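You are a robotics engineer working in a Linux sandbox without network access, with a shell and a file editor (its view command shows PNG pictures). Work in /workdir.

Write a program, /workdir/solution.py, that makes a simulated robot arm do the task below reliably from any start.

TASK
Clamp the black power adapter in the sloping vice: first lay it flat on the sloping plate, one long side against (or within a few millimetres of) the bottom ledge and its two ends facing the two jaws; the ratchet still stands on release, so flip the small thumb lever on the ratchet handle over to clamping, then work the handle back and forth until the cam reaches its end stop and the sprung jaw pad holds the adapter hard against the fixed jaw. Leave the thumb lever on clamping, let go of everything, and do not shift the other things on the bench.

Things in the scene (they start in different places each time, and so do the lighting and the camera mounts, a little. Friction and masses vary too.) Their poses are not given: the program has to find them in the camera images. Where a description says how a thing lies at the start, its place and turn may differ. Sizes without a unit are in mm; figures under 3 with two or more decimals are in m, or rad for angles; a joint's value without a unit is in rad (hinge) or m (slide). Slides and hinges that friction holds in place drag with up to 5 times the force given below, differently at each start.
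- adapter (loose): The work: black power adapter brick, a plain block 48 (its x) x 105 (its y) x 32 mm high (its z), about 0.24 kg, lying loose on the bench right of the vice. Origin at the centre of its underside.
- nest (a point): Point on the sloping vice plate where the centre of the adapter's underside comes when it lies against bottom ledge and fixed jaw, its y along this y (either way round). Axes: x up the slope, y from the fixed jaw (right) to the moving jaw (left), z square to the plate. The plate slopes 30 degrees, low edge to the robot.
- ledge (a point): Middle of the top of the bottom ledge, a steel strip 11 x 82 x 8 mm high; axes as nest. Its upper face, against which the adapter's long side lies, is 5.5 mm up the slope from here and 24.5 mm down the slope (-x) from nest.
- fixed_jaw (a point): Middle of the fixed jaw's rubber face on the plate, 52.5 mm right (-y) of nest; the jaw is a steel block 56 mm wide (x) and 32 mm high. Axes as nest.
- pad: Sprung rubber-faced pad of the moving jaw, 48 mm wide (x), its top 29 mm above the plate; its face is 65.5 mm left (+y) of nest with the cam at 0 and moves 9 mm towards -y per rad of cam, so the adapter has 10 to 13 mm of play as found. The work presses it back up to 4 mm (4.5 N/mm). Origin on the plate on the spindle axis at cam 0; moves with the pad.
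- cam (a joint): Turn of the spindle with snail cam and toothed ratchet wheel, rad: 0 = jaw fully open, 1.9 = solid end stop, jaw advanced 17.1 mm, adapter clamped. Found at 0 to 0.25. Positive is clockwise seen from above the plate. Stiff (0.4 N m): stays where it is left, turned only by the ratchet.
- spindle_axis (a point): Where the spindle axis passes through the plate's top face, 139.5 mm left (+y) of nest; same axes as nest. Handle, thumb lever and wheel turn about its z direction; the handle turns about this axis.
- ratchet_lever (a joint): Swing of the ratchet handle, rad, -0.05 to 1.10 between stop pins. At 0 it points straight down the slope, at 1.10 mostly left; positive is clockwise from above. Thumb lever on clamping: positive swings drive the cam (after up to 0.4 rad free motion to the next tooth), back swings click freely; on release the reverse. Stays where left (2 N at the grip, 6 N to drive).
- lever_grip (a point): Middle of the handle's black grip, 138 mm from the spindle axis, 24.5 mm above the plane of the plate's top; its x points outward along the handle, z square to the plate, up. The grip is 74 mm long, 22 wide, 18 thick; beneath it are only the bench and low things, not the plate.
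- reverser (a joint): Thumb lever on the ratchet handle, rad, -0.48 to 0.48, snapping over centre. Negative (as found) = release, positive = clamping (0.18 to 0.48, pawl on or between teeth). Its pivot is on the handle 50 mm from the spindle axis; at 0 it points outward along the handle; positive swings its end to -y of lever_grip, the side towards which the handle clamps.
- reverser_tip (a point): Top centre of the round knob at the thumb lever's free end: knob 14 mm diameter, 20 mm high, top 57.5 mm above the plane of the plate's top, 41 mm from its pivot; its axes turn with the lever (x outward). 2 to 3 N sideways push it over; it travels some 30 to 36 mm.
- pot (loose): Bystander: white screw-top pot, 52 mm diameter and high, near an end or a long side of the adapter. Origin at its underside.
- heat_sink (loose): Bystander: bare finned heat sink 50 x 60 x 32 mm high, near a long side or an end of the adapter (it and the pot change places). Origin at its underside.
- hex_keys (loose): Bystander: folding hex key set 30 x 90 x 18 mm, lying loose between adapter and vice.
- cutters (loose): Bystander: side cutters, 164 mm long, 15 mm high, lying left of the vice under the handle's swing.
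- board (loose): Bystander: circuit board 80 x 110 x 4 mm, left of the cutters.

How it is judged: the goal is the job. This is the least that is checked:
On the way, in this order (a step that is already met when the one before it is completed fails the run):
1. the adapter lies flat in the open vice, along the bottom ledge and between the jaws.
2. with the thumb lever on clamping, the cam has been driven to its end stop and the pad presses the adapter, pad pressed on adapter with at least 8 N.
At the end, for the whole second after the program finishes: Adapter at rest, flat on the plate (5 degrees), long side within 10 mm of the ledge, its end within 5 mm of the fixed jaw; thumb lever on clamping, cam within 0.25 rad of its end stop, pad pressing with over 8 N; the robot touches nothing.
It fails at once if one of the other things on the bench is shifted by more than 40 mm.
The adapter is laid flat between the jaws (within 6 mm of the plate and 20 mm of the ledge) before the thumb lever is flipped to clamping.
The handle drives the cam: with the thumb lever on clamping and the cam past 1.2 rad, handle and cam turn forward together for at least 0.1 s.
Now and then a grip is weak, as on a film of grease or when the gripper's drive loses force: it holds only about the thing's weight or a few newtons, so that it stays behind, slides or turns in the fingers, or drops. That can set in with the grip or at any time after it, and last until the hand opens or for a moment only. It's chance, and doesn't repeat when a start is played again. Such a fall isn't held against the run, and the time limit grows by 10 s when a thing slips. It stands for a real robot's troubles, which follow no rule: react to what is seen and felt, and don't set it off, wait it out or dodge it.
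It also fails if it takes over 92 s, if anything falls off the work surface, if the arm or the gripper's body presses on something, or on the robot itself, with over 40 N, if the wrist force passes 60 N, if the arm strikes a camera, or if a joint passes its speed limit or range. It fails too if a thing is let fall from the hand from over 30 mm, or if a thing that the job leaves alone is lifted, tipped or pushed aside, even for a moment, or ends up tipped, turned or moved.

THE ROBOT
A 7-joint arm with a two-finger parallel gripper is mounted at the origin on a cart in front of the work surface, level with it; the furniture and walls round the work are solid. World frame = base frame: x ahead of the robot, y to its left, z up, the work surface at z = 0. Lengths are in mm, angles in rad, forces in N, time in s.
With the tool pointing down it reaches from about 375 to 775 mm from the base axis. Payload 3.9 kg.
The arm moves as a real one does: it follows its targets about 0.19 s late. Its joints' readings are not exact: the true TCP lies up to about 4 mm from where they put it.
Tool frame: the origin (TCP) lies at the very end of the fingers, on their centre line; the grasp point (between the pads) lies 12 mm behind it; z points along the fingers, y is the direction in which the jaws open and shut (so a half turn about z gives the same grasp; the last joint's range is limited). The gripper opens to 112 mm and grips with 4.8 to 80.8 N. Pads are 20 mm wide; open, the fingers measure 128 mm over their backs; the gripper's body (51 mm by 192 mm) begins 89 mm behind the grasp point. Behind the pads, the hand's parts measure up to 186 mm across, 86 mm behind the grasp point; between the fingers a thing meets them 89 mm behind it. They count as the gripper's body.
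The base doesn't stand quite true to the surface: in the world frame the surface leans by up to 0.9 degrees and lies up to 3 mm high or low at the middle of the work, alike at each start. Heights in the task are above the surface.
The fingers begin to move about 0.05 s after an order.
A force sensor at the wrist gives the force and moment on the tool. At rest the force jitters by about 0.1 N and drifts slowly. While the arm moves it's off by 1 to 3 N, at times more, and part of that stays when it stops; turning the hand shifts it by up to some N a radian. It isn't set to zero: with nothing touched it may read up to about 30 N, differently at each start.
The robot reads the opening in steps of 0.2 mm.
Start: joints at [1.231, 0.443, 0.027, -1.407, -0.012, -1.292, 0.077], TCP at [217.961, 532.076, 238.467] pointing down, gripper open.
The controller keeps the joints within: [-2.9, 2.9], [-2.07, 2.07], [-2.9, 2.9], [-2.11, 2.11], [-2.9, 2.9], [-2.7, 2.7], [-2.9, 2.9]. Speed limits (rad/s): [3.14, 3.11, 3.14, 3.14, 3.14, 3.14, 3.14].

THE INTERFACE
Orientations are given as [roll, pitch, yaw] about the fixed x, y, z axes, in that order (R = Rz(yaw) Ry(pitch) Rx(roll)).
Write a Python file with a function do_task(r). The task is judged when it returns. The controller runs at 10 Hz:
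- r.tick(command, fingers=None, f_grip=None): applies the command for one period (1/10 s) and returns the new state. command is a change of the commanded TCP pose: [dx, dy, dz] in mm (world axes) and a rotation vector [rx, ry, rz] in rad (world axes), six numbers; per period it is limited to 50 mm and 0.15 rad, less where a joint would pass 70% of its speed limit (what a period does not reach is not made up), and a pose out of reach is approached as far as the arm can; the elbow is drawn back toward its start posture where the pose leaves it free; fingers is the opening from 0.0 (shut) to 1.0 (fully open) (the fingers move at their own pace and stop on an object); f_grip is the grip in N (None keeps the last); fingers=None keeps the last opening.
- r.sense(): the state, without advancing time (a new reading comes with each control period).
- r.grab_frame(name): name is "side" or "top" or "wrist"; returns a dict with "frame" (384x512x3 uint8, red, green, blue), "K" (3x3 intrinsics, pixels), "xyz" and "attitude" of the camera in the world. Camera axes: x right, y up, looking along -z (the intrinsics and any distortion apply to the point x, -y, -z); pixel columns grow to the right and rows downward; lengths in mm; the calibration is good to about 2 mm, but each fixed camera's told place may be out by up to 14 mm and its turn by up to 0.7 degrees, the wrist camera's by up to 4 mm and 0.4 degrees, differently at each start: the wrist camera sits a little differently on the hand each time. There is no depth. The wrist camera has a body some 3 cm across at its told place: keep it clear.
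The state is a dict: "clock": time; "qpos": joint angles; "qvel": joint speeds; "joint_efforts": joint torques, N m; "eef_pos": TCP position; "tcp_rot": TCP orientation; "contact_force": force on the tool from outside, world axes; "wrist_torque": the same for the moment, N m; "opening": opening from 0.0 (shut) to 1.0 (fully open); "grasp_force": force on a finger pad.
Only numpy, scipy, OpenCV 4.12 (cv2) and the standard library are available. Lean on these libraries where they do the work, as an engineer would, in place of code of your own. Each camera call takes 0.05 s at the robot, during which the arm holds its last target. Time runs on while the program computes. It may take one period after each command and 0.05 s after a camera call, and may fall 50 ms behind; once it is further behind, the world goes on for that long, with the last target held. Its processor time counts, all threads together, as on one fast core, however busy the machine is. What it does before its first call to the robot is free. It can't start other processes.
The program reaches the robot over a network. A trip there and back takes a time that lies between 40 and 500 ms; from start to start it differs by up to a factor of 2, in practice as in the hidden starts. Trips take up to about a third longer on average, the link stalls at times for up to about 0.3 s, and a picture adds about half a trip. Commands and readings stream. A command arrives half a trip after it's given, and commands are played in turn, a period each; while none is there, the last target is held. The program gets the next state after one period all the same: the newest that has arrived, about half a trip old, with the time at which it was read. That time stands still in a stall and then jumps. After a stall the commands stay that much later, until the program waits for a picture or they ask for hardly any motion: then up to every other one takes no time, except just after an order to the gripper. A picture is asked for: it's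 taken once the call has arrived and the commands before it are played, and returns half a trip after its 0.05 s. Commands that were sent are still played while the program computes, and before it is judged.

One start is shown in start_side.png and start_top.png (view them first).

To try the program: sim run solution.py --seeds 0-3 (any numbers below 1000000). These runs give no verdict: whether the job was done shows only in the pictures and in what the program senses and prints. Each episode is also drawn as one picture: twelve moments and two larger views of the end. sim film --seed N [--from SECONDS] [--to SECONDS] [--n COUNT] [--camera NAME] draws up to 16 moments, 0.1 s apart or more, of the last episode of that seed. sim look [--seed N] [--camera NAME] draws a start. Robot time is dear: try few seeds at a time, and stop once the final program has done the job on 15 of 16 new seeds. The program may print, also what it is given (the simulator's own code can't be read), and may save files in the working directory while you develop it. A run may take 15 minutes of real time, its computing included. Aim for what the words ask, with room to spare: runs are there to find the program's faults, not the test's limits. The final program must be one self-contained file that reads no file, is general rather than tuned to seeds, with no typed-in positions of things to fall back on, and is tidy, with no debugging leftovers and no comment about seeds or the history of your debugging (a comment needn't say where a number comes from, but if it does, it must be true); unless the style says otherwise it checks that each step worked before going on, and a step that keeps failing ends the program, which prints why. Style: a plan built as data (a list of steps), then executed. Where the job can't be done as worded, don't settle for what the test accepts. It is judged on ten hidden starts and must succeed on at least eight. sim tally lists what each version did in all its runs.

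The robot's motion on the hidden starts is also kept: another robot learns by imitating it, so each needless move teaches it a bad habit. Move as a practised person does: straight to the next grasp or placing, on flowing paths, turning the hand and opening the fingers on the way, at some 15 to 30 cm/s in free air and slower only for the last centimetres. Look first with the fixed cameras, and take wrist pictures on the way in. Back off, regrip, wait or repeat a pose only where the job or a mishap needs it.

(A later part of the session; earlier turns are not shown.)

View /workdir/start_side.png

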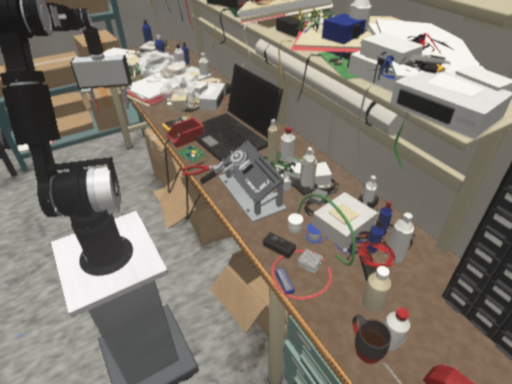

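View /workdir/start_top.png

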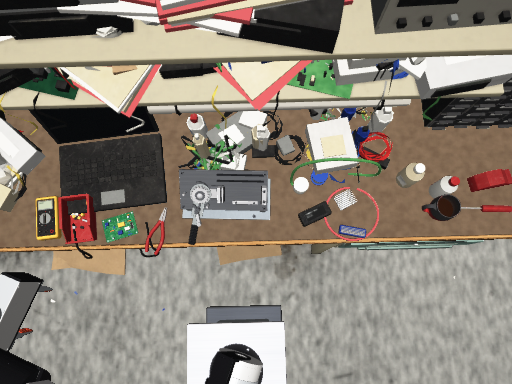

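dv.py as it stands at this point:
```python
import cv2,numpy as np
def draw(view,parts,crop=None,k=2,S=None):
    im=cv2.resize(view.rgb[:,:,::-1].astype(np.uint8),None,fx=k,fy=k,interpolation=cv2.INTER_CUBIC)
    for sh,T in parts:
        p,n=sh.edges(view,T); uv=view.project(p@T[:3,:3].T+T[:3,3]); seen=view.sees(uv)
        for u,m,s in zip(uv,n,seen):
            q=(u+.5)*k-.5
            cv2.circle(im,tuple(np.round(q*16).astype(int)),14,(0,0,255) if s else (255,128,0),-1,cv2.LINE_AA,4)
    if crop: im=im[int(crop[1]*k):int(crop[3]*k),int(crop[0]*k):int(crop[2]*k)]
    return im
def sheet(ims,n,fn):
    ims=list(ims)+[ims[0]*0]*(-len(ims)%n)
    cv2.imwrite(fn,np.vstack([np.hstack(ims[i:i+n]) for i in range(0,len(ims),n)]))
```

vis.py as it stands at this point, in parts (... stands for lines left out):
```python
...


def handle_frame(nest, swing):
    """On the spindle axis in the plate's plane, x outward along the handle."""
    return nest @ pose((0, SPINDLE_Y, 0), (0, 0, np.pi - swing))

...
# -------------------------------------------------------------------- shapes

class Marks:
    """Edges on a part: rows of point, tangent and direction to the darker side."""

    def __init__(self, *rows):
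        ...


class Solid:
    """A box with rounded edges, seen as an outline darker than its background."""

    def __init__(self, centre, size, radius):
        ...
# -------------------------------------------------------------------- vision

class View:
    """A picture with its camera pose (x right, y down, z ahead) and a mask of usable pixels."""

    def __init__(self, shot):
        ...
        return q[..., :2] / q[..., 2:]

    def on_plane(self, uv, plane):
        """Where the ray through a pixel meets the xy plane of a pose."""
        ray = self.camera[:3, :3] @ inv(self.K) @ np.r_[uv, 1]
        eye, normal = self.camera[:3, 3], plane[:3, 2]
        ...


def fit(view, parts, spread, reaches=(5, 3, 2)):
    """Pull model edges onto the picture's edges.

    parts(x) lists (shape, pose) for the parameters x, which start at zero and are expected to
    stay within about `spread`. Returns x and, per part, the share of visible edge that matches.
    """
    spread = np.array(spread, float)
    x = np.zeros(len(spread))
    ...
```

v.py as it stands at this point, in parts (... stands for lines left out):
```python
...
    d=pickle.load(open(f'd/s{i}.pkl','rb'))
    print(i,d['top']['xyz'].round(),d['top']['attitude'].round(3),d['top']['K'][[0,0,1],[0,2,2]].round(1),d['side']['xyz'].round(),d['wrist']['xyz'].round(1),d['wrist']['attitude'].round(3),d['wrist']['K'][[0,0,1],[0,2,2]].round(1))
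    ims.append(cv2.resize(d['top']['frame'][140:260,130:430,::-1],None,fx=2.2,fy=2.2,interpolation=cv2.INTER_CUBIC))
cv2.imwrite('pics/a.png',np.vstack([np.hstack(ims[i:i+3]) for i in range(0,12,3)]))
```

```bash
cd /workdir; cp d/e1.pkl d/e1_3.pkl; cat > solution.py <<'E'
"""Clamp the power adapter in the sloping ratchet vice.

The top camera gives a first idea of where things are. Wrist pictures, matched against edge
models of the parts, refine that before each contact and check each result. The job is the list
PLAN at the end of this file. Lengths are in mm, angles in rad, forces in N; poses are 4x4 matrices.
"""
from collections import Counter, namedtuple
from itertools import product

import cv2
import numpy as np
from numpy.linalg import inv, norm
from scipy.ndimage import map_coordinates, uniform_filter1d
from scipy.optimize import least_squares
from scipy.spatial.transform import Rotation, Slerp

# The work and the vice. An adapter pose has its origin under the centre and x along the length.
ADAPTER = np.array([105.0, 48.0, 32.0])
SLOPE = np.radians(30)
NEST_HEIGHT = 104.0         # above the bench
SPINDLE_Y, LEDGE_X, PLAY_AT_OPEN = 139.5, -24.5, 13.0
PAD_PER_RAD, CAM_STOP, CAM_AS_FOUND = 9.0, 1.9, 0.125
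LEVER_PIVOT, LEVER_LENGTH, KNOB_TOP = 50.0, 41.0, 57.5
TOOTH = 2 * np.pi / 18      # pitch of the ratchet wheel
CLICK = 0.16                # back swing beyond a tooth before the pawl drops behind it
STOP_SWING = 0.72           # the cam meets its stop at this handle angle, give or take whole teeth
SWING_LOW, SWING_HIGH = 0.05, 1.02

# The hand. Leaning it about the closing direction keeps the wrist away from the arm's base.
PERIOD = 0.1
FULL_OPENING = 112.0
BODY_ROW = 276              # below this row the wrist picture shows only the gripper
ADAPTER_LEAN, HANDLE_LEAN = 0.25, 0.62
ADAPTER_GRIP = 16.0
HANDLE_RADIUS, HANDLE_DEPTH = 152.0, 20.0
HANDLE_GAP = 25.0           # a loose hold: clamped on the handle, the arm would fight its bearing
HANDLE_GRIP = 18.0          # a finger pushing with twice the grip gives way, which caps the force
FAST, MEDIUM, SLOW = 280.0, 160.0, 60.0     # mm/s
TURN_RATE = 1.1             # rad/s
TRIES = 4


class StepFailed(Exception):
    """A step did not have its effect; `resume` may name the action to go back to."""

    def __init__(self, reason, resume=None):
        super().__init__(reason)
        self.resume = resume


# ------------------------------------------------------------------------------------ geometry

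def pose(xyz=(0, 0, 0), rotvec=(0, 0, 0)):
    T = np.eye(4)
    T[:3, :3] = cv2.Rodrigues(np.array(rotvec, float))[0]
    T[:3, 3] = xyz
    return T


def pose_from_rpy(xyz, rpy):
    return pose(xyz, Rotation.from_euler("xyz", rpy).as_rotvec())


def rotvec_of(T):
    return Rotation.from_matrix(T[:3, :3]).as_rotvec()


def heading_of(T):
    return np.arctan2(T[1, 0], T[0, 0])


def apply(T, points):
    return np.asarray(points, float) @ T[:3, :3].T + T[:3, 3]


def unit(v):
    return v / norm(v, axis=-1, keepdims=True)


FLIP = pose(rotvec=(np.pi, 0, 0))
HALF_TURN = pose(rotvec=(0, 0, np.pi))


def tool_at(xyz, heading=0.0, lean=0.0):
    """Tool pointing down in a z-up frame, its camera towards `heading` and leaning that way."""
    return pose(xyz, (0, 0, heading)) @ FLIP @ pose(rotvec=(0, -lean, 0))


def seat_frame(nest, offset):
    """Adapter pose lengthwise in the vice, offset from the nest."""
    return nest @ pose(offset, (0, 0, -np.pi / 2))


def jaw_frame(nest, cam):
    return nest @ pose((0, -PAD_PER_RAD * cam, 0))


def handle_frame(nest, swing):
    """On the spindle axis in the plate's plane, x outward along the handle."""
    return nest @ pose((0, SPINDLE_Y, 0), (0, 0, np.pi - swing))


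def lever_frame(handle, angle):
    return handle @ pose((LEVER_PIVOT, 0, 0), (0, 0, -angle))


GRASP = tool_at((-2, 0, 17), lean=ADAPTER_LEAN)     # fingertips high enough to clear the ledge


# --------------------------------------------------------------------------------- edge models

class Marks:
    """Edges on a part: rows of point, tangent and direction to the darker side."""

    def __init__(self, *rows):
        self.rows = np.vstack(rows)

    def edges(self, view, T):
        """Edge points on the part, and their normals in the picture towards the dark side."""
        point, tangent, darker = np.hsplit(self.rows, 3)
        uv = view.project(apply(T, point))
        normal = unit(view.project(apply(T, point + tangent)) - uv)[:, ::-1] * (1, -1)
        side = np.sum((view.project(apply(T, point + darker)) - uv) * normal, axis=1)
        return point, normal * np.sign(side)[:, None]


class Solid:
    """A box with rounded edges, seen as an outline darker than its background."""

    def __init__(self, centre, size, radius):
        signs = np.array(list(product((-1, 1), repeat=3)))
        ball = unit(np.array(list(product((0, 1, 2), repeat=3))[1:]))
        corner = np.array(size) / 2 - radius + radius * ball
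        self.points = np.unique((signs[:, None] * corner).reshape(-1, 3), axis=0) + centre

    def edges(self, view, T):
        """Points along the outline, and their inward normals in the picture."""
        uv = view.project(apply(T, self.points))
        hull = cv2.convexHull(uv.astype(np.float32), returnPoints=False)[:, 0]
        hull = np.append(hull, hull[0])
        sides = np.diff(uv[hull], axis=0)
        arc = np.r_[0, np.cumsum(norm(sides, axis=1))]
        at = np.linspace(0, arc[-1], 100, endpoint=False)
        point = np.column_stack([np.interp(at, arc, c) for c in self.points[hull].T])
        return point, unit(sides[np.searchsorted(arc, at, "right") - 1])[:, ::-1] * (-1, 1)


def line(a, b, darker, count):
    a, b = np.array(a, float), np.array(b, float)
    return [np.r_[a + (b - a) * t, unit(b - a), darker] for t in np.linspace(0.12, 0.88, count)]


def rectangle(x0, x1, y0, y1, z, bright, along_x, along_y):
    s = 1 if bright else -1
    return (line((x0, y0, z), (x0, y1, z), (-s, 0, 0), along_y)
            + line((x1, y0, z), (x1, y1, z), (s, 0, 0), along_y)
            + line((x0, y0, z), (x1, y0, z), (0, -s, 0), along_x)
            + line((x0, y1, z), (x1, y1, z), (0, s, 0), along_x))


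def circle(centre, radius, bright, span=np.pi):
    a = np.linspace(-span, span, 20, endpoint=False)
    out = np.column_stack([np.cos(a), np.sin(a), 0 * a])
    return np.hstack([centre + radius * out, np.cross((0, 0, 1), out), out if bright else -out])


VICE_MARKS = Marks(
    rectangle(36, 42, -59, 90, 0, False, 2, 14),                        # slots in the plate
    rectangle(56, 62, -59, 90, 0, False, 2, 14),
    rectangle(-35.5, LEDGE_X, -41, 41, 8, True, 4, 10),                 # ledge
    rectangle(-27.7, 27.7, -68, -52.3, 32, True, 10, 4),                # fixed jaw
    line((-60, -40, 0), (-60, 110, 0), (1, 0, 0), 12),                  # plate's low edge
    line((-111, -83, -49.6), (-111, 215.5, -49.6), (-1, 0, 0), 16),     # base's front edge
    line((-111, -83, -49.6), (-89, -83, -62.3), (0, -1, 0), 4),         # base's right edge
    circle((0, SPINDLE_Y, 35), 15.5, False),                            # hub of the wheel
    circle((0, SPINDLE_Y, 19.3), 33.5, True, 1.0))                      # rim of the handle's head
JAW_MARKS = Marks(rectangle(-24.6, 24.6, 77.4, 87, 31, True, 12, 2))    # block behind the pad
KNOB_MARKS = Marks(circle((LEVER_LENGTH, 0, KNOB_TOP), 7, True))
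GRIP_SOLID = Solid((138, 0, 24.5), (74, 22, 18), 3)
ADAPTER_SOLID = Solid((0, 0, ADAPTER[2] / 2), ADAPTER, 6)
PAD_SOLIDS = [Solid((0, side * 57.15, -31.1), (16.7, 3.7, 49.4), 0.3) for side in (-1, 1)]


# -------------------------------------------------------------------------------------- vision

def sample(image, uv):
    return map_coordinates(image, [uv[..., 1], uv[..., 0]], order=1, mode="nearest")


class View:
    """A picture with its camera pose (x right, y down, z ahead) and a mask of usable pixels."""

    def __init__(self, shot):
        self.rgb = shot["frame"].astype(np.float32)
        self.grey = cv2.cvtColor(self.rgb, cv2.COLOR_RGB2GRAY)
        self.K = shot["K"]
        self.camera = pose_from_rpy(shot["xyz"], shot["attitude"]) @ FLIP
        self.clear = np.zeros(self.grey.shape, np.float32)
        self.clear[1:-1, 1:-1] = 1

    def project(self, points):
        q = (points - self.camera[:3, 3]) @ self.camera[:3, :3] @ self.K.T
        return q[..., :2] / q[..., 2:]

    def on_plane(self, uv, plane):
        """Where the ray through a pixel meets the xy plane of a pose."""
        ray = self.camera[:3, :3] @ inv(self.K) @ np.r_[uv, 1]
        eye, normal = self.camera[:3, 3], plane[:3, 2]
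        return eye + ray * ((plane[:3, 3] - eye) @ normal) / (ray @ normal)

    def hide(self, points):
        hull = cv2.convexHull(np.round(self.project(points)).astype(np.int32))
        cv2.fillConvexPoly(self.clear, hull, 0)

    def sees(self, uv):
        return sample(self.clear, uv) > 0.5

    def contrast(self, uv, normal, offsets):
        """Fall in brightness across edge points, at a range of offsets along their normals."""
        at = uv[:, None] + offsets[:, None] * normal[:, None]
        step = 0.8 * normal[:, None]
        return (sample(self.grey, at - step) - sample(self.grey, at + step)) * self.sees(at)


def snap(view, shape, T, reach):
    """The picture's edges near a shape's: (points, normals, pixels found, count in sight)."""
    point, normal = shape.edges(view, T)
    uv = view.project(apply(T, point))
    seen = view.sees(uv - 2 * normal) & view.sees(uv + 2 * normal)
    offsets = np.arange(-reach, reach + 0.1, 0.25)
    contrast = view.contrast(uv, normal, offsets)
    height, peak = contrast.max(axis=1), offsets[contrast.argmax(axis=1)]
    good = seen & (height > 6) & (np.abs(peak) < reach)
    weight = np.maximum(contrast - 0.7 * height[:, None], 0)
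    weight = (weight * (np.abs(offsets - peak[:, None]) < 1.3))[good]
    shift = weight @ offsets / weight.sum(axis=1)
    return point[good], normal[good], uv[good] + shift[:, None] * normal[good], seen.sum()


def fit(view, parts, spread, reaches=(6, 3, 2)):
    """Pull model edges onto the picture's edges.

    parts(x) lists (shape, pose) for parameters x, which are expected within `spread` of zero.
    Returns x and, for each part, the share of its visible edge that then matches.
    """
    spread = np.array(spread, float)
    x = np.zeros(len(spread))

    def errors(x, found):
        return [np.sum((view.project(apply(T, point)) - pixel) * normal, axis=1)
                for (_, T), (point, normal, pixel, _) in zip(parts(x), found)]

    def residuals(x, found, reach):
        e = np.concatenate(errors(x, found))
        return np.r_[e / np.hypot(0.5, e / reach), x / spread]      # outliers level off

    for reach in reaches:
        found = [snap(view, shape, T, reach) for shape, T in parts(x)]
        x = least_squares(residuals, x, x_scale=spread, max_nfev=8, args=(found, reach)).x
    return x, [np.sum(np.abs(e) < 0.9) / max(f[3], 12) for e, f in zip(errors(x, found), found)]


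def fit_pose(view, shape, T, spread):
    """Refine one pose along and about its own axes: (pose, share of edge that matches)."""
    x, (match,) = fit(view, lambda x: [(shape, T @ pose(x[:3], x[3:]))], spread)
    return T @ pose(x[:3], x[3:]), match


def edge_score(view, shape, T):
    """How well a shape's edges show in the picture at a pose, from 0 to 1."""
    point, normal = shape.edges(view, T)
    uv = view.project(apply(T, point))
    contrast = view.contrast(uv, normal, np.arange(-2.0, 2.1)).max(axis=1)
    return np.clip(contrast / 20, 0, 1).sum() / max(view.sees(uv).sum(), 0.4 * len(uv))


def search(view, shape, poses, radius):
    """The best match of a shape among candidate poses, each slid up to `radius` pixels."""
    blurred = cv2.GaussianBlur(view.grey, (0, 0), 0.8)
    gradient = np.dstack([cv2.Sobel(blurred, -1, 1, 0), cv2.Sobel(blurred, -1, 0, 1)]) / 8
    gradient *= (view.clear / np.hypot(norm(gradient, axis=2), 5))[..., None]
    gradient = np.pad(gradient, ((radius, radius), (radius, radius), (0, 0)))
    results = []
    for T in poses:
        point, normal = shape.edges(view, T)
        uv = np.round(view.project(apply(T, point))).astype(int)
        inside = ((uv >= 0) & (uv < view.grey.shape[::-1])).all(axis=1)
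        uv, normal = uv[inside], normal[inside]
        low, high = uv.min(axis=0), uv.max(axis=0) + 1
        kernel = np.zeros((*(high - low)[::-1], 2), np.float32)
        kernel[uv[:, 1] - low[1], uv[:, 0] - low[0]] = -normal
        window = gradient[low[1]:high[1] + 2 * radius, low[0]:high[0] + 2 * radius]
        _, score, _, at = cv2.minMaxLoc(cv2.matchTemplate(window, kernel, cv2.TM_CCORR))
        moved = T.copy()
        moved[:3, 3] = view.on_plane(view.project(T[:3, 3]) + at - radius, pose(T[:3, 3]))
        results.append((score, moved))
    return max(results, key=lambda result: result[0])[1]


def find_vice(view):
    """The nest's pose in the top picture, and the share of its edges that match."""
    middle = view.on_plane(view.K[:2, 2], pose((0, 0, NEST_HEIGHT)))
    tilt = pose(rotvec=(0, -SLOPE, 0))
    turns = [pose(middle, (0, 0, yaw)) @ tilt for yaw in np.arange(-0.4, 0.41, 0.04)]
    base = search(view, VICE_MARKS, turns, 70) @ inv(tilt)

    def nest(x):
        return base @ pose((x[0], x[1], 0), (0, 0, x[2])) @ tilt

    x, (match,) = fit(view, lambda x: [(VICE_MARKS, nest(x))], (10, 10, 0.05), (2, 1.5))
    return nest(x), match


def find_swing(view, nest):
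    """The handle angle at which its black grip covers the darkest pixels."""
    grip = list(product(range(108, 170, 6), (-9, -4, 0, 4, 9), [30]))

    def shade(swing):
        uv = view.project(apply(handle_frame(nest, swing), grip))
        return np.minimum(sample(view.grey, uv), 110).mean()

    return min(np.arange(-0.1, 1.16, 0.01), key=shade)


def find_adapter(view, support, half_span):
    """The best dark, adapter-sized patch on a plane near its origin: (pose, contrast 0 to 1)."""
    pixel, reach = 3.0, 26
    count = (2 * np.array(half_span) / pixel).astype(int) + 1
    xy = (np.moveaxis(np.indices(count), 0, -1) - (count - 1) / 2) * pixel
    uv = view.project(apply(support, np.dstack([xy, np.full(count, ADAPTER[2])])))
    seen = view.sees(uv)
    if not seen.any():
        return support, 0.0
    value = sample(view.rgb.max(axis=2), uv)
    dark = np.clip(2.5 - 3.2 * value / np.median(value[seen]), 0, 1)
    dark = np.where(seen, dark, 0.4).astype(np.float32)
    grid = (np.moveaxis(np.indices((2 * reach + 1,) * 2), 0, -1) - reach) * pixel
    results = []
    for yaw in np.arange(0, np.pi, np.pi / 30):
        outside = (np.abs(grid @ pose(rotvec=(0, 0, yaw))[:2, :2]) - ADAPTER[:2] / 2).max(axis=2)
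        core, rim = outside < -1, (outside > 4) & (outside < 14)
        score = cv2.filter2D(dark, -1, (core / core.sum() - rim / rim.sum()).astype(np.float32))
        at = np.unravel_index(score.argmax(), score.shape)
        results.append((support @ pose((*xy[at], 0), (0, 0, yaw)), score[at]))
    return max(results, key=lambda result: result[1])


def find_lever(view, handle):
    """The thumb lever's angle, from the bright top of its knob."""
    return max(np.arange(-0.54, 0.55, 0.03), key=lambda angle: max(
        edge_score(view, KNOB_MARKS, lever_frame(handle, angle) @ pose((dx, 0, 0)))
        for dx in (-1.5, 0, 1.5)))


def find_mount_error(view, tool):
    """The wrist camera's true pose in its told frame, from the orange pads of the open hand."""
    view.grey = 200 - 2 * np.clip(view.rgb[..., 0] - 1.3 * view.rgb[..., 1], 0, 50)
    view.clear[BODY_ROW:] = 0

    def pads(x):
        seen_at = view.camera @ inv(view.camera @ pose(x[:3], x[3:])) @ tool
        return [(pad, seen_at) for pad in PAD_SOLIDS]

    x, matches = fit(view, pads, [2.5] * 3 + [0.004] * 3, (9, 4, 2, 2))
    return pose(x[:3], x[3:]), min(matches)


# -------------------------------------------------------------------------------------- motion

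def glide(path, duration, blend):
    """One sample per period of path(times), with start, corners and end rounded over `blend` s."""
    fine = np.arange(-blend, duration + blend + 2 * PERIOD, 0.01)
    values = path(np.clip(fine, 0, duration))
    for share in (0.6, 0.4):
        values = uniform_filter1d(values, int(100 * blend * share) | 1, axis=0, mode="nearest")
    times = np.arange(PERIOD - blend / 2, duration + blend / 2 + PERIOD, PERIOD)
    return values[np.searchsorted(fine, times)]


class Arm:
    """The robot, commanded by absolute tool poses, finger gaps in mm and grips in N."""

    def __init__(self, robot):
        self.robot = robot
        self.state = robot.sense()
        self.target = self.tool
        self.mount = self.mount_error = None

    @property
    def tool(self):
        return pose_from_rpy(self.state["eef_pos"], self.state["tcp_rot"])

    @property
    def gap(self):
        return self.state["opening"] * FULL_OPENING

    @property
    def finger_force(self):
        return self.state["grasp_force"]

    def tick(self, target, gap=None, grip=None):
        change = np.r_[target[:3, 3] - self.target[:3, 3], rotvec_of(target @ inv(self.target))]
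        self.state = self.robot.tick(change, None if gap is None else gap / FULL_OPENING, grip)
        self.target = target

    def follow(self, targets, gap=None, grip=None, until=None):
        """Play one target per period. Returns True if `until` cut that short."""
        for target in targets:
            self.tick(target, gap, grip)
            if until and until():
                return True
        return False

    def hold(self, periods, **options):
        return self.follow([self.target] * periods, **options)

    def move(self, *legs, blend=0.5, **options):
        """Flow through (pose, speed) legs. Returns True if `until` cut that short."""
        poses = np.array([self.target] + [T for T, _ in legs])
        turns = Rotation.from_matrix(poses[:, :3, :3])
        travel = norm(np.diff(poses[:, :3, 3], axis=0), axis=1) / [speed for _, speed in legs]
        turning = (turns[1:] * turns[:-1].inv()).magnitude() / TURN_RATE
        knots = np.r_[0, np.cumsum(np.maximum(travel, turning) + 0.001)]

        def path(times):
            xyz = np.column_stack([np.interp(times, knots, c) for c in poses[:, :3, 3].T])
            return np.hstack([xyz, Slerp(knots, turns)(times).as_matrix().reshape(-1, 9)])

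        rows = glide(path, knots[-1], blend)
        rotvecs = Rotation.from_matrix(rows[:, 3:].reshape(-1, 3, 3)).as_rotvec()
        return self.follow(map(pose, rows[:, :3], rotvecs), **options)

    def bump_guard(self, limit):
        """A test for whether the wrist force has changed by more than `limit` since now."""
        start = self.state["contact_force"]
        return lambda: norm(self.state["contact_force"] - start) > limit

    def back_off(self, distance, **options):
        """Withdraw along the fingers from where the tool really is."""
        self.move((self.tool @ pose((0, 0, -distance)), MEDIUM), blend=0.3, **options)

    def calibrate_camera(self):
        """With the hand open and at rest, learn how the wrist camera sits on it."""
        view = View(self.robot.grab_frame("wrist"))
        self.mount = inv(self.tool) @ view.camera
        self.mount_error, match = find_mount_error(view, self.tool)
        return match

    def look(self):
        """A wrist picture with the hand masked out, and the tool pose at which it was taken."""
        view = View(self.robot.grab_frame("wrist"))
        self.state = self.robot.sense()
        tool = view.camera @ inv(self.mount)
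        view.camera = view.camera @ self.mount_error
        view.clear[BODY_ROW:] = 0
        sections = ((2, 11, 9), (-58, 12, 16), (-90, 20, 45))   # depth, half width, thickness
        for side in (-1, 1):
            view.hide(apply(tool, [(x, side * (self.gap / 2 + y), z) for z, half, back in sections
                                   for x in (-half, half) for y in (-2, back)]))
        return view, tool


class Ratchet:
    """Counts teeth to estimate the cam's turn from the handle's. In doubt it counts ahead."""

    EARLY_CLICK = CLICK - 0.05

    def __init__(self, cam, swing):
        self.to_go = CAM_STOP - cam
        first = swing + self.EARLY_CLICK
        self.bite = first + (STOP_SWING - self.to_go - first) % TOOTH   # where the pawl will drive

    @property
    def stop(self):
        """The handle angle at which a forward swing would meet the end stop."""
        return self.bite + self.to_go

    def follow(self, swing):
        if swing > self.bite:
            self.to_go -= swing - self.bite
            self.bite = swing
        while swing < self.bite - TOOTH - self.EARLY_CLICK:
            self.bite -= TOOTH

    def back_swing(self):
        """How far back to go: as many teeth as there is room for, but no more than needed."""
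        spare = CLICK + 0.06
        room = (self.bite - spare - SWING_LOW) // TOOTH
        needed = np.round((self.stop - STOP_SWING) / TOOTH)
        return self.bite - max(min(room, needed), 1) * TOOTH - spare


# ------------------------------------------------------------------------------------- the job

class Job:
    """What is known about the scene, and the actions of the plan. Each checks its own result."""

    def __init__(self, robot):
        self.arm = Arm(robot)
        self.nest = self.swing = None
        self.cam = CAM_AS_FOUND
        self.adapter = None         # where it was last seen or lost
        self.held = None            # its pose in the tool frame
        self.disturbed = False      # whether it has left the place where it was found
        self.hand_swing = None      # the commanded handle angle
        self.flips = 0

    def survey(self):
        view = View(self.arm.robot.grab_frame("top"))
        self.nest, match = find_vice(view)
        if match < 0.6:
            raise StepFailed("the vice is not in the top picture")
        self.swing = find_swing(view, self.nest)
        self.adapter, contrast = find_adapter(view, self.bench_at((0, -370, 0)), (200, 300))
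        if contrast < 0.6:
            raise StepFailed("the adapter is not in the top picture")
        if self.arm.calibrate_camera() < 0.6:
            raise StepFailed("the finger pads are not in the wrist picture")

    def bench_at(self, point):
        """The bench's plane under a point given in the nest frame."""
        return pose((*apply(self.nest, point)[:2], 0))

    # The adapter

    def grasp_adapter(self):
        arm = self.arm
        self.face_adapter()
        self.travel(self.adapter @ pose((-35, 0, 80)) @ GRASP, gap=72)
        self.locate_adapter()
        near = self.adapter @ pose((0, 0, 25)) @ GRASP
        if arm.move((near, MEDIUM), (self.adapter @ GRASP, SLOW), until=arm.bump_guard(10)):
            arm.back_off(40)
            raise StepFailed("the fingers met something beside the adapter")
        self.disturbed = True
        arm.hold(12, gap=0, grip=ADAPTER_GRIP, until=lambda: arm.finger_force > ADAPTER_GRIP * 0.7)
        if abs(arm.gap - ADAPTER[1]) > 4 or arm.finger_force < ADAPTER_GRIP * 0.7:
            reason = f"no firm grip across the adapter ({arm.gap:.0f} mm, {arm.finger_force:.0f} N)"
            arm.hold(3, gap=72)
            arm.back_off(40)
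            raise StepFailed(reason)
        self.held = inv(arm.tool) @ self.adapter
        self.held = pose((self.held[0, 3], 0, self.held[2, 3]), rotvec_of(inv(GRASP)))

    def face_adapter(self):
        """Of the adapter's two ends, turn its x to the one further out and further right."""
        wanted = unit(self.adapter[:3, 3]) - self.nest[:3, 1]
        if self.adapter[:3, 0] @ wanted < 0:
            self.adapter = self.adapter @ HALF_TURN

    def travel(self, goal, gap):
        """Move the empty hand; on a long way, arc over the vice and round the arm's base."""
        start = self.arm.target
        legs = [(goal, FAST)]
        if norm((goal - start)[:2, 3]) > 130:
            via = start[:3, 3] + 0.65 * (goal - start)[:3, 3]
            via[:2] *= max(1, 450 / norm(via[:2]))
            via[2] = self.nest[2, 3] + 115
            heading = heading_of(start) + 0.65 * (heading_of(goal) - heading_of(start))
            legs.insert(0, (tool_at(via, heading, 0.65 * ADAPTER_LEAN), FAST))
        self.arm.move(*legs, blend=0.7, gap=gap)

    def locate_adapter(self):
        """Find the adapter under the hand, on the bench or, after a mishap, on the vice."""
        view, _ = self.arm.look()
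        local = (inv(self.nest) @ self.adapter)[:3, 3]
        supports = [(self.bench_at(local), 0.003)]
        if self.disturbed:
            supports = [(self.bench_at(local), 0.05), (self.nest @ pose((0, 20, 0)), 0.1)]
        found = []
        for support, tilt in supports:
            rough, contrast = find_adapter(view, support, (160, 160) if self.disturbed else (100, 100))
            T, match = fit_pose(view, ADAPTER_SOLID, rough, (5, 5, 5, tilt, tilt, 0.05))
            found.append((contrast * match, T))
        score, T = max(found, key=lambda result: result[0])
        if score < 0.3:
            raise StepFailed("the adapter is not under the hand", resume=Job.search_adapter)
        if not self.disturbed:
            self.nest[:2, 3] += (T - self.adapter)[:2, 3]       # the top camera's error
        self.adapter = T
        self.face_adapter()

    def search_adapter(self):
        """Move out of the top camera's way and look for the adapter all round the vice."""
        self.travel(self.over_handle((140, 60, 130), HANDLE_LEAN), gap=72)
        view = View(self.arm.robot.grab_frame("top"))
        self.adapter, contrast = max(find_adapter(view, self.bench_at((0, -270, 0)), (200, 400)),
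                                     find_adapter(view, self.nest, (100, 130)),
                                     key=lambda result: result[1])
        if contrast < 0.5:
            raise StepFailed("the adapter is nowhere to be seen lying flat", Job.search_adapter)

    def seat(self, offset):
        """Tool pose that holds the adapter at an offset from midway between the jaws."""
        midway = (PLAY_AT_OPEN - PAD_PER_RAD * self.cam) / 2
        return seat_frame(self.nest, np.add(offset, (0, midway, 0))) @ inv(self.held)

    def dropped(self):
        return self.arm.gap < ADAPTER[1] - 6

    def fail_dropped(self):
        """Expect the adapter where it would have fallen to, and have it picked up again."""
        lost = self.arm.tool @ self.held
        x, y, _ = (inv(self.nest) @ lost)[:3, 3]
        if abs(x) < 70 and y > -70:
            self.adapter = seat_frame(self.nest, (0, y, 0))
        else:
            self.adapter = pose((*lost[:2, 3], 0), (0, 0, heading_of(lost)))
        raise StepFailed("the adapter slipped out of the fingers", resume=Job.grasp_adapter)

    def carry_adapter(self):
        arm = self.arm
        legs = [(self.seat((26, 0, 52)), 200)]      # plumb above its seat
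        if norm((legs[0][0] - arm.target)[:2, 3]) > 150:
            legs[:0] = [(pose((0, 0, 70)) @ arm.target, 200), (self.seat((15, -140, 65)), FAST)]
        elif arm.target[2, 3] < legs[0][0][2, 3] - 15:
            lift = legs[0][0][2, 3] - arm.target[2, 3]
            legs[:0] = [(pose((0, 0, lift)) @ arm.target, MEDIUM)]
        if arm.move(*legs, blend=0.6, until=self.dropped):
            self.fail_dropped()
        view, tool = arm.look()
        if self.dropped():
            self.fail_dropped()
        self.measure_hold(view, tool)
        view.hide(apply(tool @ self.held, ADAPTER_SOLID.points * 1.06))
        rough = search(view, VICE_MARKS, [self.nest], 35)
        nest, match = fit_pose(view, VICE_MARKS, rough, (8, 8, 5, 0.005, 0.015, 0.03))
        if match < 0.6:
            raise StepFailed("the vice is not under the adapter")
        self.nest = nest

    def measure_hold(self, view, tool):
        """See how the adapter sits in the fingers; it may have slid or turned between the pads."""
        spread = (4, 0.7, 3, 0.003, 0.03, 0.003)
        T, match = fit_pose(view, ADAPTER_SOLID, tool @ self.held, spread)
        if match < 0.8:
            pivot = pose((0, 0, 24))
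            slips = [tool @ self.held @ pivot @ pose((x, 0, z), (0, turn, 0)) @ inv(pivot)
                     for x, z, turn in product(range(-18, 19, 3), (0, -6, -12), np.arange(-4, 5) / 8)]
            slips.sort(key=lambda slip: -edge_score(view, ADAPTER_SOLID, slip))
            fits = [fit_pose(view, ADAPTER_SOLID, slip, (4, 0.7, 4, 0.003, 0.08, 0.003))
                    for slip in slips[:4]]
            T, match = max([(T, match)] + fits, key=lambda result: result[1])
        if match < 0.55:
            raise StepFailed("cannot make out how the adapter sits in the fingers")
        self.held = inv(tool) @ T

    def lay_adapter(self):
        arm = self.arm
        bumped = arm.bump_guard(8)

        def interrupted():
            return bumped() or self.dropped()

        legs = (self.seat((8, 0, 15)), 110), (self.seat((3, 0, 4)), 45), (self.seat((0, 0, -0.5)), 20)
        if not arm.move(*legs, blend=0.4, until=interrupted):
            arm.hold(6, until=lambda: interrupted() or norm((arm.tool - arm.target)[:3, 3]) < 2)
        height = (inv(self.nest) @ arm.tool @ self.held)[2, 3]
        if height > 6 and self.dropped():
            self.fail_dropped()
        if height > 6:
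            arm.move((arm.tool, FAST), blend=0.1)
            raise StepFailed("the adapter met something above its seat")
        self.adapter = self.seat((0, 0, 0)) @ self.held
        arm.hold(2, gap=64)

    def check_seat(self):
        view = self.inspect(self.arm.target @ pose((0, 0, -50)))
        if not self.seated(view):
            raise StepFailed("the adapter does not lie flat along the ledge")

    def seated(self, view):
        self.adapter, match = fit_pose(view, ADAPTER_SOLID, self.adapter, (4, 3, 2, 0.02, 0.02, 0.04))
        error = inv(seat_frame(self.nest, (0, 0, 0))) @ self.adapter
        along, across, up = error[:3, 3]
        return (match > 0.55 and -PLAY_AT_OPEN - 3 < along < 4 and abs(across) < 4.5 and abs(up) < 4
                and norm(rotvec_of(error)) < 0.08)

    # The ratchet

    def over_handle(self, xyz, lean=HANDLE_LEAN, swing=None):
        """Tool pose in the handle's frame, fingers to either side, camera towards the spindle."""
        handle = handle_frame(self.nest, self.swing if swing is None else swing)
        return handle @ tool_at(xyz, np.pi, lean)

    def inspect(self, clear):
        """Rise by way of `clear` to a view of the whole vice; measure nest, cam and handle."""
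        above = self.over_handle((60 - 35 * self.swing, 0, 120), 0.22)
        self.arm.move((clear, MEDIUM), (above, 220))
        view, _ = self.arm.look()
        self.nest, match = fit_pose(view, VICE_MARKS, self.nest, (4, 4, 4, 0.02, 0.02, 0.02))
        rough = max(np.arange(-0.1, 2.05, 0.1),
                    key=lambda cam: edge_score(view, JAW_MARKS, jaw_frame(self.nest, cam)))
        x, (jaw_match,) = fit(view, lambda x: [(JAW_MARKS, jaw_frame(self.nest, rough + x[0]))],
                              [0.2], (3, 2))
        self.cam = np.clip(rough + x[0], 0, CAM_STOP)
        if match < 0.6 or jaw_match < 0.4:
            raise StepFailed("cannot make out the vice and its moving jaw", Job.check_seat)
        self.measure_swing(view)
        return view

    def measure_swing(self, view):
        def grip(swing):
            return handle_frame(self.nest, swing)

        rough = max(self.swing + np.arange(-0.25, 0.26, 0.01),
                    key=lambda swing: edge_score(view, GRIP_SOLID, grip(swing)))
        x, (match,) = fit(view, lambda x: [(GRIP_SOLID, grip(rough + x[0]))], [0.02], (3, 2))
        if match > 0.3:
            self.swing = rough + x[0]

    def flip_lever(self):
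        """Straddle the knob, sweep it across with one finger, and slide out over the grip."""
        arm = self.arm
        end = -29 - 8 * self.flips
        self.flips += 1
        legs = ((self.over_handle((92, 9, 80)), MEDIUM), (self.over_handle((92, 11, 46)), 90),
                (self.over_handle((92, end, 46)), SLOW))
        if arm.move(*legs, blend=0.4, gap=54, grip=10, until=arm.bump_guard(18)):
            arm.back_off(35)
        else:
            arm.hold(1)
            arm.move((self.over_handle((122, end + 12, 49)), 120),
                     (self.over_handle((HANDLE_RADIUS - 8, 0, 52)), 120), blend=0.4)
        view, _ = arm.look()
        self.measure_swing(view)
        if find_lever(view, handle_frame(self.nest, self.swing)) < 0.1:
            arm.back_off(30)
            raise StepFailed("the thumb lever is still on release")

    def take_handle(self):
        arm = self.arm
        legs = [(self.over_handle((HANDLE_RADIUS, 0, HANDLE_DEPTH)), 70)]
        if norm((legs[0][0] - arm.target)[:3, 3]) > 50:
            legs.insert(0, (self.over_handle((HANDLE_RADIUS - 8, 0, 60)), MEDIUM))
        if arm.move(*legs, blend=0.4, gap=54, until=arm.bump_guard(12)):
            arm.back_off(35)
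            self.measure_swing(arm.look()[0])
            raise StepFailed("a finger landed on the handle")
        arm.hold(3, gap=HANDLE_GAP, grip=HANDLE_GRIP)
        self.hand_swing = self.swing

    def felt_swing(self):
        """The handle's angle as the hand's position gives it."""
        x, y, _ = (inv(handle_frame(self.nest, 0)) @ self.arm.tool)[:3, 3]
        return -np.arctan2(y, x)

    def stroke(self, goal, until, grip=HANDLE_GRIP):
        """Swing briskly to `goal`, then on gently, since the arm gives under load, `until` done."""
        sign = np.sign(goal - self.hand_swing)
        angles = [self.hand_swing, goal, goal + 0.3 * sign]
        knots = np.r_[0, np.cumsum(np.abs(np.diff(angles)) / (0.95, 0.15))]
        for angle in glide(lambda times: np.interp(times, knots, angles), knots[-1], 0.4):
            self.hand_swing = angle
            self.arm.tick(self.over_handle((HANDLE_RADIUS, 0, HANDLE_DEPTH), swing=angle),
                          HANDLE_GAP, grip)
            if until():
                return

    def work_handle(self):
        """Swing the handle back and forth until the end stop is felt."""
        arm = self.arm
        ratchet = Ratchet(self.cam, self.swing)
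        efforts = []

        def swing_to(goal, sign, limit=HANDLE_GRIP - 3, beyond=-0.03):
            """Returns True if the handle would not follow."""
            def blocked():
                return arm.finger_force > limit or arm.gap > HANDLE_GAP + 5

            def done():
                ratchet.follow(self.felt_swing())
                efforts.append(arm.finger_force)
                return blocked() or sign * (self.felt_swing() - goal) > beyond

            self.stroke(goal, done, limit + 3)
            return blocked()

        arm.hold(6, until=lambda: arm.gap < HANDLE_GAP + 4)
        forward = ratchet.bite < SWING_HIGH - 0.12
        for _ in range(12):
            if not forward:
                blocked = swing_to(ratchet.back_swing(), -1)
            elif ratchet.stop < SWING_HIGH - 0.1:
                limit = min(np.percentile(efforts, 90) + 4, HANDLE_GRIP - 1) if efforts else 12
                blocked = swing_to(ratchet.stop - 0.05, 1, limit, beyond=0.15)
                if not blocked:
                    ratchet.to_go += TOOTH
                    continue
            else:
                blocked = swing_to(SWING_HIGH, 1)
            if blocked:
                return
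            forward = not forward

    def let_go(self):
        """Ease off, open, rise, and see that the job is done."""
        arm = self.arm
        self.swing = self.felt_swing() - (arm.gap - HANDLE_GAP) / 2 / HANDLE_RADIUS
        arm.move((self.over_handle((HANDLE_RADIUS, 0, HANDLE_DEPTH)), SLOW), blend=0.2, gap=54)
        self.adapter = seat_frame(self.nest, (0, 0, 0))
        view = self.inspect(self.over_handle((HANDLE_RADIUS - 10, 0, 70)))
        if find_lever(view, handle_frame(self.nest, self.swing)) < 0.1:
            raise StepFailed("the thumb lever is not on clamping", resume=Job.flip_lever)
        if self.cam < CAM_STOP - 0.12:
            raise StepFailed(f"the cam stands at {self.cam:.2f} rad, short of its stop")
        if not self.seated(view):
            raise StepFailed("the adapter is not seated against the fixed jaw", resume=Job.let_go)


# ------------------------------------------------------------------------------------ the plan

Step = namedtuple("Step", "name action on_failure mishap_only", defaults=[False])

PLAN = [
    Step("find the vice and the adapter", Job.survey, Job.survey),
    Step("search for the adapter", Job.search_adapter, Job.search_adapter, mishap_only=True),
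    Step("grasp the adapter", Job.grasp_adapter, Job.grasp_adapter),
    Step("carry it over the vice", Job.carry_adapter, Job.carry_adapter),
    Step("lay it against the ledge", Job.lay_adapter, Job.carry_adapter),
    Step("check its seat", Job.check_seat, Job.grasp_adapter),
    Step("flip the thumb lever", Job.flip_lever, Job.flip_lever),
    Step("take the handle", Job.take_handle, Job.take_handle),
    Step("ratchet to the end stop", Job.work_handle, Job.take_handle),
    Step("let go and check", Job.let_go, Job.take_handle),
]


def do_task(r):
    cv2.setNumThreads(1)
    job = Job(r)
    actions = [step.action for step in PLAN]
    failures = Counter()
    index, resumed = 0, False
    while index < len(PLAN):
        step = PLAN[index]
        try:
            if resumed or not step.mishap_only:
                step.action(job)
            index, resumed = index + 1, False
        except StepFailed as failure:
            failures[step.name] += 1
            print(f"{step.name}: {failure}")
            if failures[step.name] >= TRIES:
                print(f"Giving up: '{step.name}' failed {TRIES} times.")
                return
            index, resumed = actions.index(failure.resume or step.on_failure), True
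    print(f"Adapter clamped, cam seen at {job.cam:.2f} rad.")
E
cat > dev.py <<'E'
# development wrapper: records what solution.py sees and does
import sys,time,pickle,os; sys.path.insert(0,'/workdir')
import numpy as np, solution as S
np.set_printoptions(precision=2,suppress=True,linewidth=200)
L=dict(ticks=[],views=[],tag='',ev=[])
def say(*a): L['ev'].append(' '.join(str(x) for x in a))
def hook():
    fit0=S.fit
    def fit(view,parts,spread,reaches=(6,3,2)):
        x,m=fit0(view,parts,spread,reaches); view.__dict__.setdefault('fits',[]).extend(parts(x))
        sh=parts(x)[0][0]; n=[k for k,v in vars(S).items() if v is sh] or ['pads']
        say('   fit',L['tag'],n[0],x*np.where(np.array(spread)<.25,57.3,1),np.array(m)); return x,m
    S.fit=fit
    V0=S.View.__init__
    def vi(self,shot): V0(self,shot); self.tag=L['tag']; L['views'].append(self)
    S.View.__init__=vi
    fl=S.find_lever
    def find_lever(view,h):
        a=fl(view,h); sc=np.array([S.edge_score(view,S.KNOB_MARKS,S.lever_frame(h,b)) for b in np.arange(-.54,.55,.03)])
        view.__dict__.setdefault('fits',[]).append((S.KNOB_MARKS,S.lever_frame(h,a))); view.handle=h; say('   lever',round(a,2),'neg',sc[:20].max().round(2),'pos',sc[22:].max().round(2)); return a
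    S.find_lever=find_lever
    fa=S.find_adapter
    def find_adapter(*a):
        T,c=fa(*a); say('   patch',T[:3,3],round(float(c),2)); return T,c
    S.find_adapter=find_adapter
    t0=S.Arm.tick
    def tick(self,T,gap=None,grip=None):
        if L.get('meddle'): T,gap,grip=L['meddle'](self,T,gap,grip)
        t0(self,T,gap,grip); L['ticks'].append((L['tag'],T,gap,grip,self.state))
    S.Arm.tick=tick
    st=S.Job.stroke
    def stroke(self,goal,until,grip=S.HANDLE_GRIP):
        n=len(L['ticks']); st(self,goal,until,grip); f=[t[4]['grasp_force'] for t in L['ticks'][n:]]
        say('   stroke goal %.2f cmd %.3f felt %.3f gap %.1f f med %.1f last %.1f grip %.1f n %d'%(goal,self.hand_swing,self.felt_swing(),self.arm.gap,np.median(f),f[-1],grip,len(f)))
    S.Job.stroke=stroke
    se=S.Job.seated
    def seated(self,view):
        ok=se(self,view); e=S.inv(S.seat_frame(self.nest,(0,0,0)))@self.adapter; say('   seated',ok,e[:3,3],S.rotvec_of(e)*57.3); return ok
    S.Job.seated=seated
def prof(frame,event,arg): pass
def do_task(r):
    hook(); names={s.action:s.name for s in S.PLAN}; w={}
    for a in names:
        def f(job,a=a):
            L['tag']=a.__name__; L['job']=job; n=len(L['ticks']); f0=job.arm.state['contact_force']
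            try: a(job)
            except S.StepFailed as e: say('   FAILED',e); raise
            finally:
                F=[np.linalg.norm(t[4]['contact_force']-f0) for t in L['ticks'][n:]] or [0]
                say('%.1f'%job.arm.state['clock'],a.__name__,'dF %.1f'%max(F),'q4 %.2f'%min([t[4]['qpos'][3] for t in L['ticks'][n:]] or [0]),'nest',job.nest[:3,3],'swing %.3f cam %.2f'%(job.swing,job.cam),'lag',(job.arm.tool-job.arm.target)[:3,3])
                L.setdefault('nests',[]).append((a.__name__,job.nest.copy(),None if job.held is None else job.held.copy()))
        w[a]=f; setattr(S.Job,a.__name__,f)
    S.PLAN[:]=[s._replace(action=w[s.action],on_failure=w.get(s.on_failure)) for s in S.PLAN]
    try: S.do_task(r)
    finally:
        L.pop('job',None); L.pop('meddle',None)
        for v in L['views']: v.rgb=v.rgb.astype(np.uint8)
        pickle.dump(L,open('/workdir/d/last.pkl','wb')); open('/workdir/d/last.txt','w').write('\n'.join(L['ev'])+'\n')
E
cat > go.sh <<'E'
# usage: go.sh program seed...
p=$1; shift
for i in "$@"; do sim run $p --seeds $i | grep -v -e '^1 run' -e 'printed:'; mv d/last.pkl d/r$i.pkl; mv d/last.txt d/r$i.txt; [ -z "$Q" ] && cat d/r$i.txt; done
E
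cat > show.py <<'E'
import sys,pickle; from dv import *; import solution
ims=[]
for i in sys.argv[1:]:
    L=pickle.load(open(f'd/r{i}.pkl','rb'))
    for v in L['views'][2:]:
        im=draw(v,getattr(v,'fits',[]),(56,0,456,280),1.0 if len(sys.argv)>3 else 1.5); cv2.putText(im,i+' '+v.tag,(3,14),0,.5,(0,255,255),1); ims.append(im)
sheet(ims,5 if len(sys.argv)>3 else 3,'pics/a.png')
E
bash go.sh dev.py 1; python3 show.py 1
```

View /workdir/pics/a.png

```text
seed 1: stopped at 43.33 s: the force at the wrist passed 60 N (43.33 s, 0.26 s of it while the program computed)
  peaks (forces smoothed over 0.04 s; joint_speed as a share of its limit): {'wrist_N': 62.07, 'joint_speed': 0.28}
    let go and check: the cam stands at 1.71 rad, short of its stop
    let go and check: cannot make out the vice and its moving jaw
seed 1 drawn, picture: /workdir/pics/film_17_1.png
   fit survey VICE_MARKS [-0.9  -0.7   1.29] [0.94]
   patch [ 460.01 -502.43    0.  ] 0.71
   fit survey pads [ 0.22 -1.11  0.12  0.04  0.11 -0.2 ] [0.99 0.97]
0.0 survey dF 0.0 q4 0.00 nest [571.34  23.42 104.  ] swing 0.590 cam 0.12 lag [0. 0. 0.]
   patch [ 478.01 -526.43    0.  ] 0.72
   fit grasp_adapter ADAPTER_SOLID [ 4.94 -0.49 -0.5  -0.03  0.04 -0.07] [1.]
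7.0 grasp_adapter dF 14.9 q4 -1.85 nest [585.03   1.88 104.  ] swing 0.590 cam 0.12 lag [-0.23  0.28 -0.62]
   fit carry_adapter ADAPTER_SOLID [ 0.18  0.22 -0.59  0.01 -3.46  0.17] [0.96]
   fit carry_adapter VICE_MARKS [-0.93 -3.07  3.62  0.65 -1.7   0.95] [0.96]
10.4 carry_adapter dF 19.1 q4 -1.91 nest [583.12   8.72 106.67] swing 0.590 cam 0.12 lag [ 0.37 -1.31  1.19]
12.1 lay_adapter dF 4.5 q4 -1.96 nest [583.12   8.72 106.67] swing 0.590 cam 0.12 lag [0.62 0.83 0.96]
   fit check_seat VICE_MARKS [ 1.68  2.72  1.32 -0.6  -0.05  0.12] [0.89]
   fit check_seat JAW_MARKS [2.36] [0.79]
   fit check_seat GRIP_SOLID [-1.02] [0.6]
   fit check_seat ADAPTER_SOLID [-0.71 -0.22 -1.8  -1.   -0.66  0.03] [0.86]
   seated True [-3.97 -1.89 -3.08] [-1.05 -0.05 -0.09]
14.0 check_seat dF 2.2 q4 -2.10 nest [583.28  11.53 108.68] swing 0.582 cam 0.04 lag [-0.45 -1.06  0.93]
   fit flip_lever GRIP_SOLID [0.9] [0.51]
   lever 0.21 neg 0.4 pos 0.93
17.2 flip_lever dF 7.7 q4 -2.10 nest [583.28  11.53 108.68] swing 0.598 cam 0.04 lag [1.16 0.62 1.2 ]
18.4 take_handle dF 0.9 q4 -1.97 nest [583.28  11.53 108.68] swing 0.598 cam 0.04 lag [-0.67  0.61  0.78]
   stroke goal 0.39 cmd 0.330 felt 0.407 gap 25.1 f med 0.7 last 1.6 grip 18.0 n 8
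   stroke goal 1.02 cmd 1.091 felt 1.012 gap 25.1 f med 1.8 last 3.3 grip 18.0 n 14
   stroke goal 0.09 cmd 0.026 felt 0.098 gap 25.1 f med 1.6 last 1.9 grip 18.0 n 17
   stroke goal 1.02 cmd 1.088 felt 0.999 gap 25.1 f med 2.8 last 3.4 grip 18.0 n 17
   stroke goal 0.08 cmd 0.015 felt 0.087 gap 25.1 f med 1.7 last 1.9 grip 18.0 n 17
   stroke goal 1.02 cmd 1.101 felt 1.003 gap 25.1 f med 3.0 last 4.0 grip 18.0 n 18
   stroke goal 0.43 cmd 0.360 felt 0.431 gap 25.1 f med 1.5 last 1.6 grip 18.0 n 14
   stroke goal 0.67 cmd 0.816 felt 0.736 gap 25.1 f med 1.8 last 7.8 grip 10.5 n 15
30.5 work_handle dF 18.5 q4 -1.99 nest [583.28  11.53 108.68] swing 0.598 cam 0.04 lag [-5.94 -9.51 -5.07]
   fit let_go VICE_MARKS [ 0.12  0.16 -0.05 -0.02 -0.09 -0.05] [0.88]
   fit let_go JAW_MARKS [-4.92] [0.57]
   fit let_go GRIP_SOLID [-0.78] [0.73]
   lever 0.48 neg 0.52 pos 0.99
   FAILED the cam stands at 1.71 rad, short of its stop
32.7 let_go dF 18.7 q4 -2.04 nest [583.38  11.71 108.7 ] swing 0.682 cam 1.71 lag [-1.39  2.06  0.64]
34.8 take_handle dF 1.9 q4 -2.06 nest [583.38  11.71 108.7 ] swing 0.682 cam 1.71 lag [0.09 0.24 0.98]
   stroke goal 1.02 cmd 1.072 felt 1.014 gap 25.1 f med 2.0 last 2.0 grip 18.0 n 9
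   stroke goal 0.44 cmd 0.379 felt 0.453 gap 25.1 f med 1.5 last 1.6 grip 18.0 n 13
   stroke goal 0.67 cmd 0.819 felt 0.745 gap 25.1 f med 1.8 last 9.4 grip 11.7 n 15
38.6 work_handle dF 30.1 q4 -1.98 nest [583.38  11.71 108.7 ] swing 0.682 cam 1.71 lag [-5.55 -8.69 -4.82]
   fit let_go VICE_MARKS [ 0.05 -0.06  0.2   0.04 -0.05 -0.  ] [0.87]
   fit let_go JAW_MARKS [-10.54] [0.36]
   FAILED cannot make out the vice and its moving jaw
40.8 let_go dF 22.8 q4 -2.02 nest [583.33  11.64 108.89] swing 0.744 cam 1.82 lag [-1.62  2.19  0.52]
   fit check_seat VICE_MARKS [-0.08 -0.07 -0.13 -0.    0.09  0.06] [0.88]
   fit check_seat JAW_MARKS [-12.77] [0.61]
   fit check_seat GRIP_SOLID [-0.65] [0.78]
   fit check_seat ADAPTER_SOLID [-2.13 -1.71 -2.14 -1.37 -0.19 -0.11] [0.84]
   seated True [-2.26 -1.68 -2.21] [-1.33 -0.22 -0.16]
42.1 check_seat dF 2.2 q4 -2.05 nest [583.34  11.57 108.74] swing 0.683 cam 1.78 lag [-0.37  0.    2.39]
43.3 flip_lever dF 55.3 q4 -2.05 nest [583.34  11.57 108.74] swing 0.683 cam 1.78 lag [-10.75  -9.22   6.78]
```

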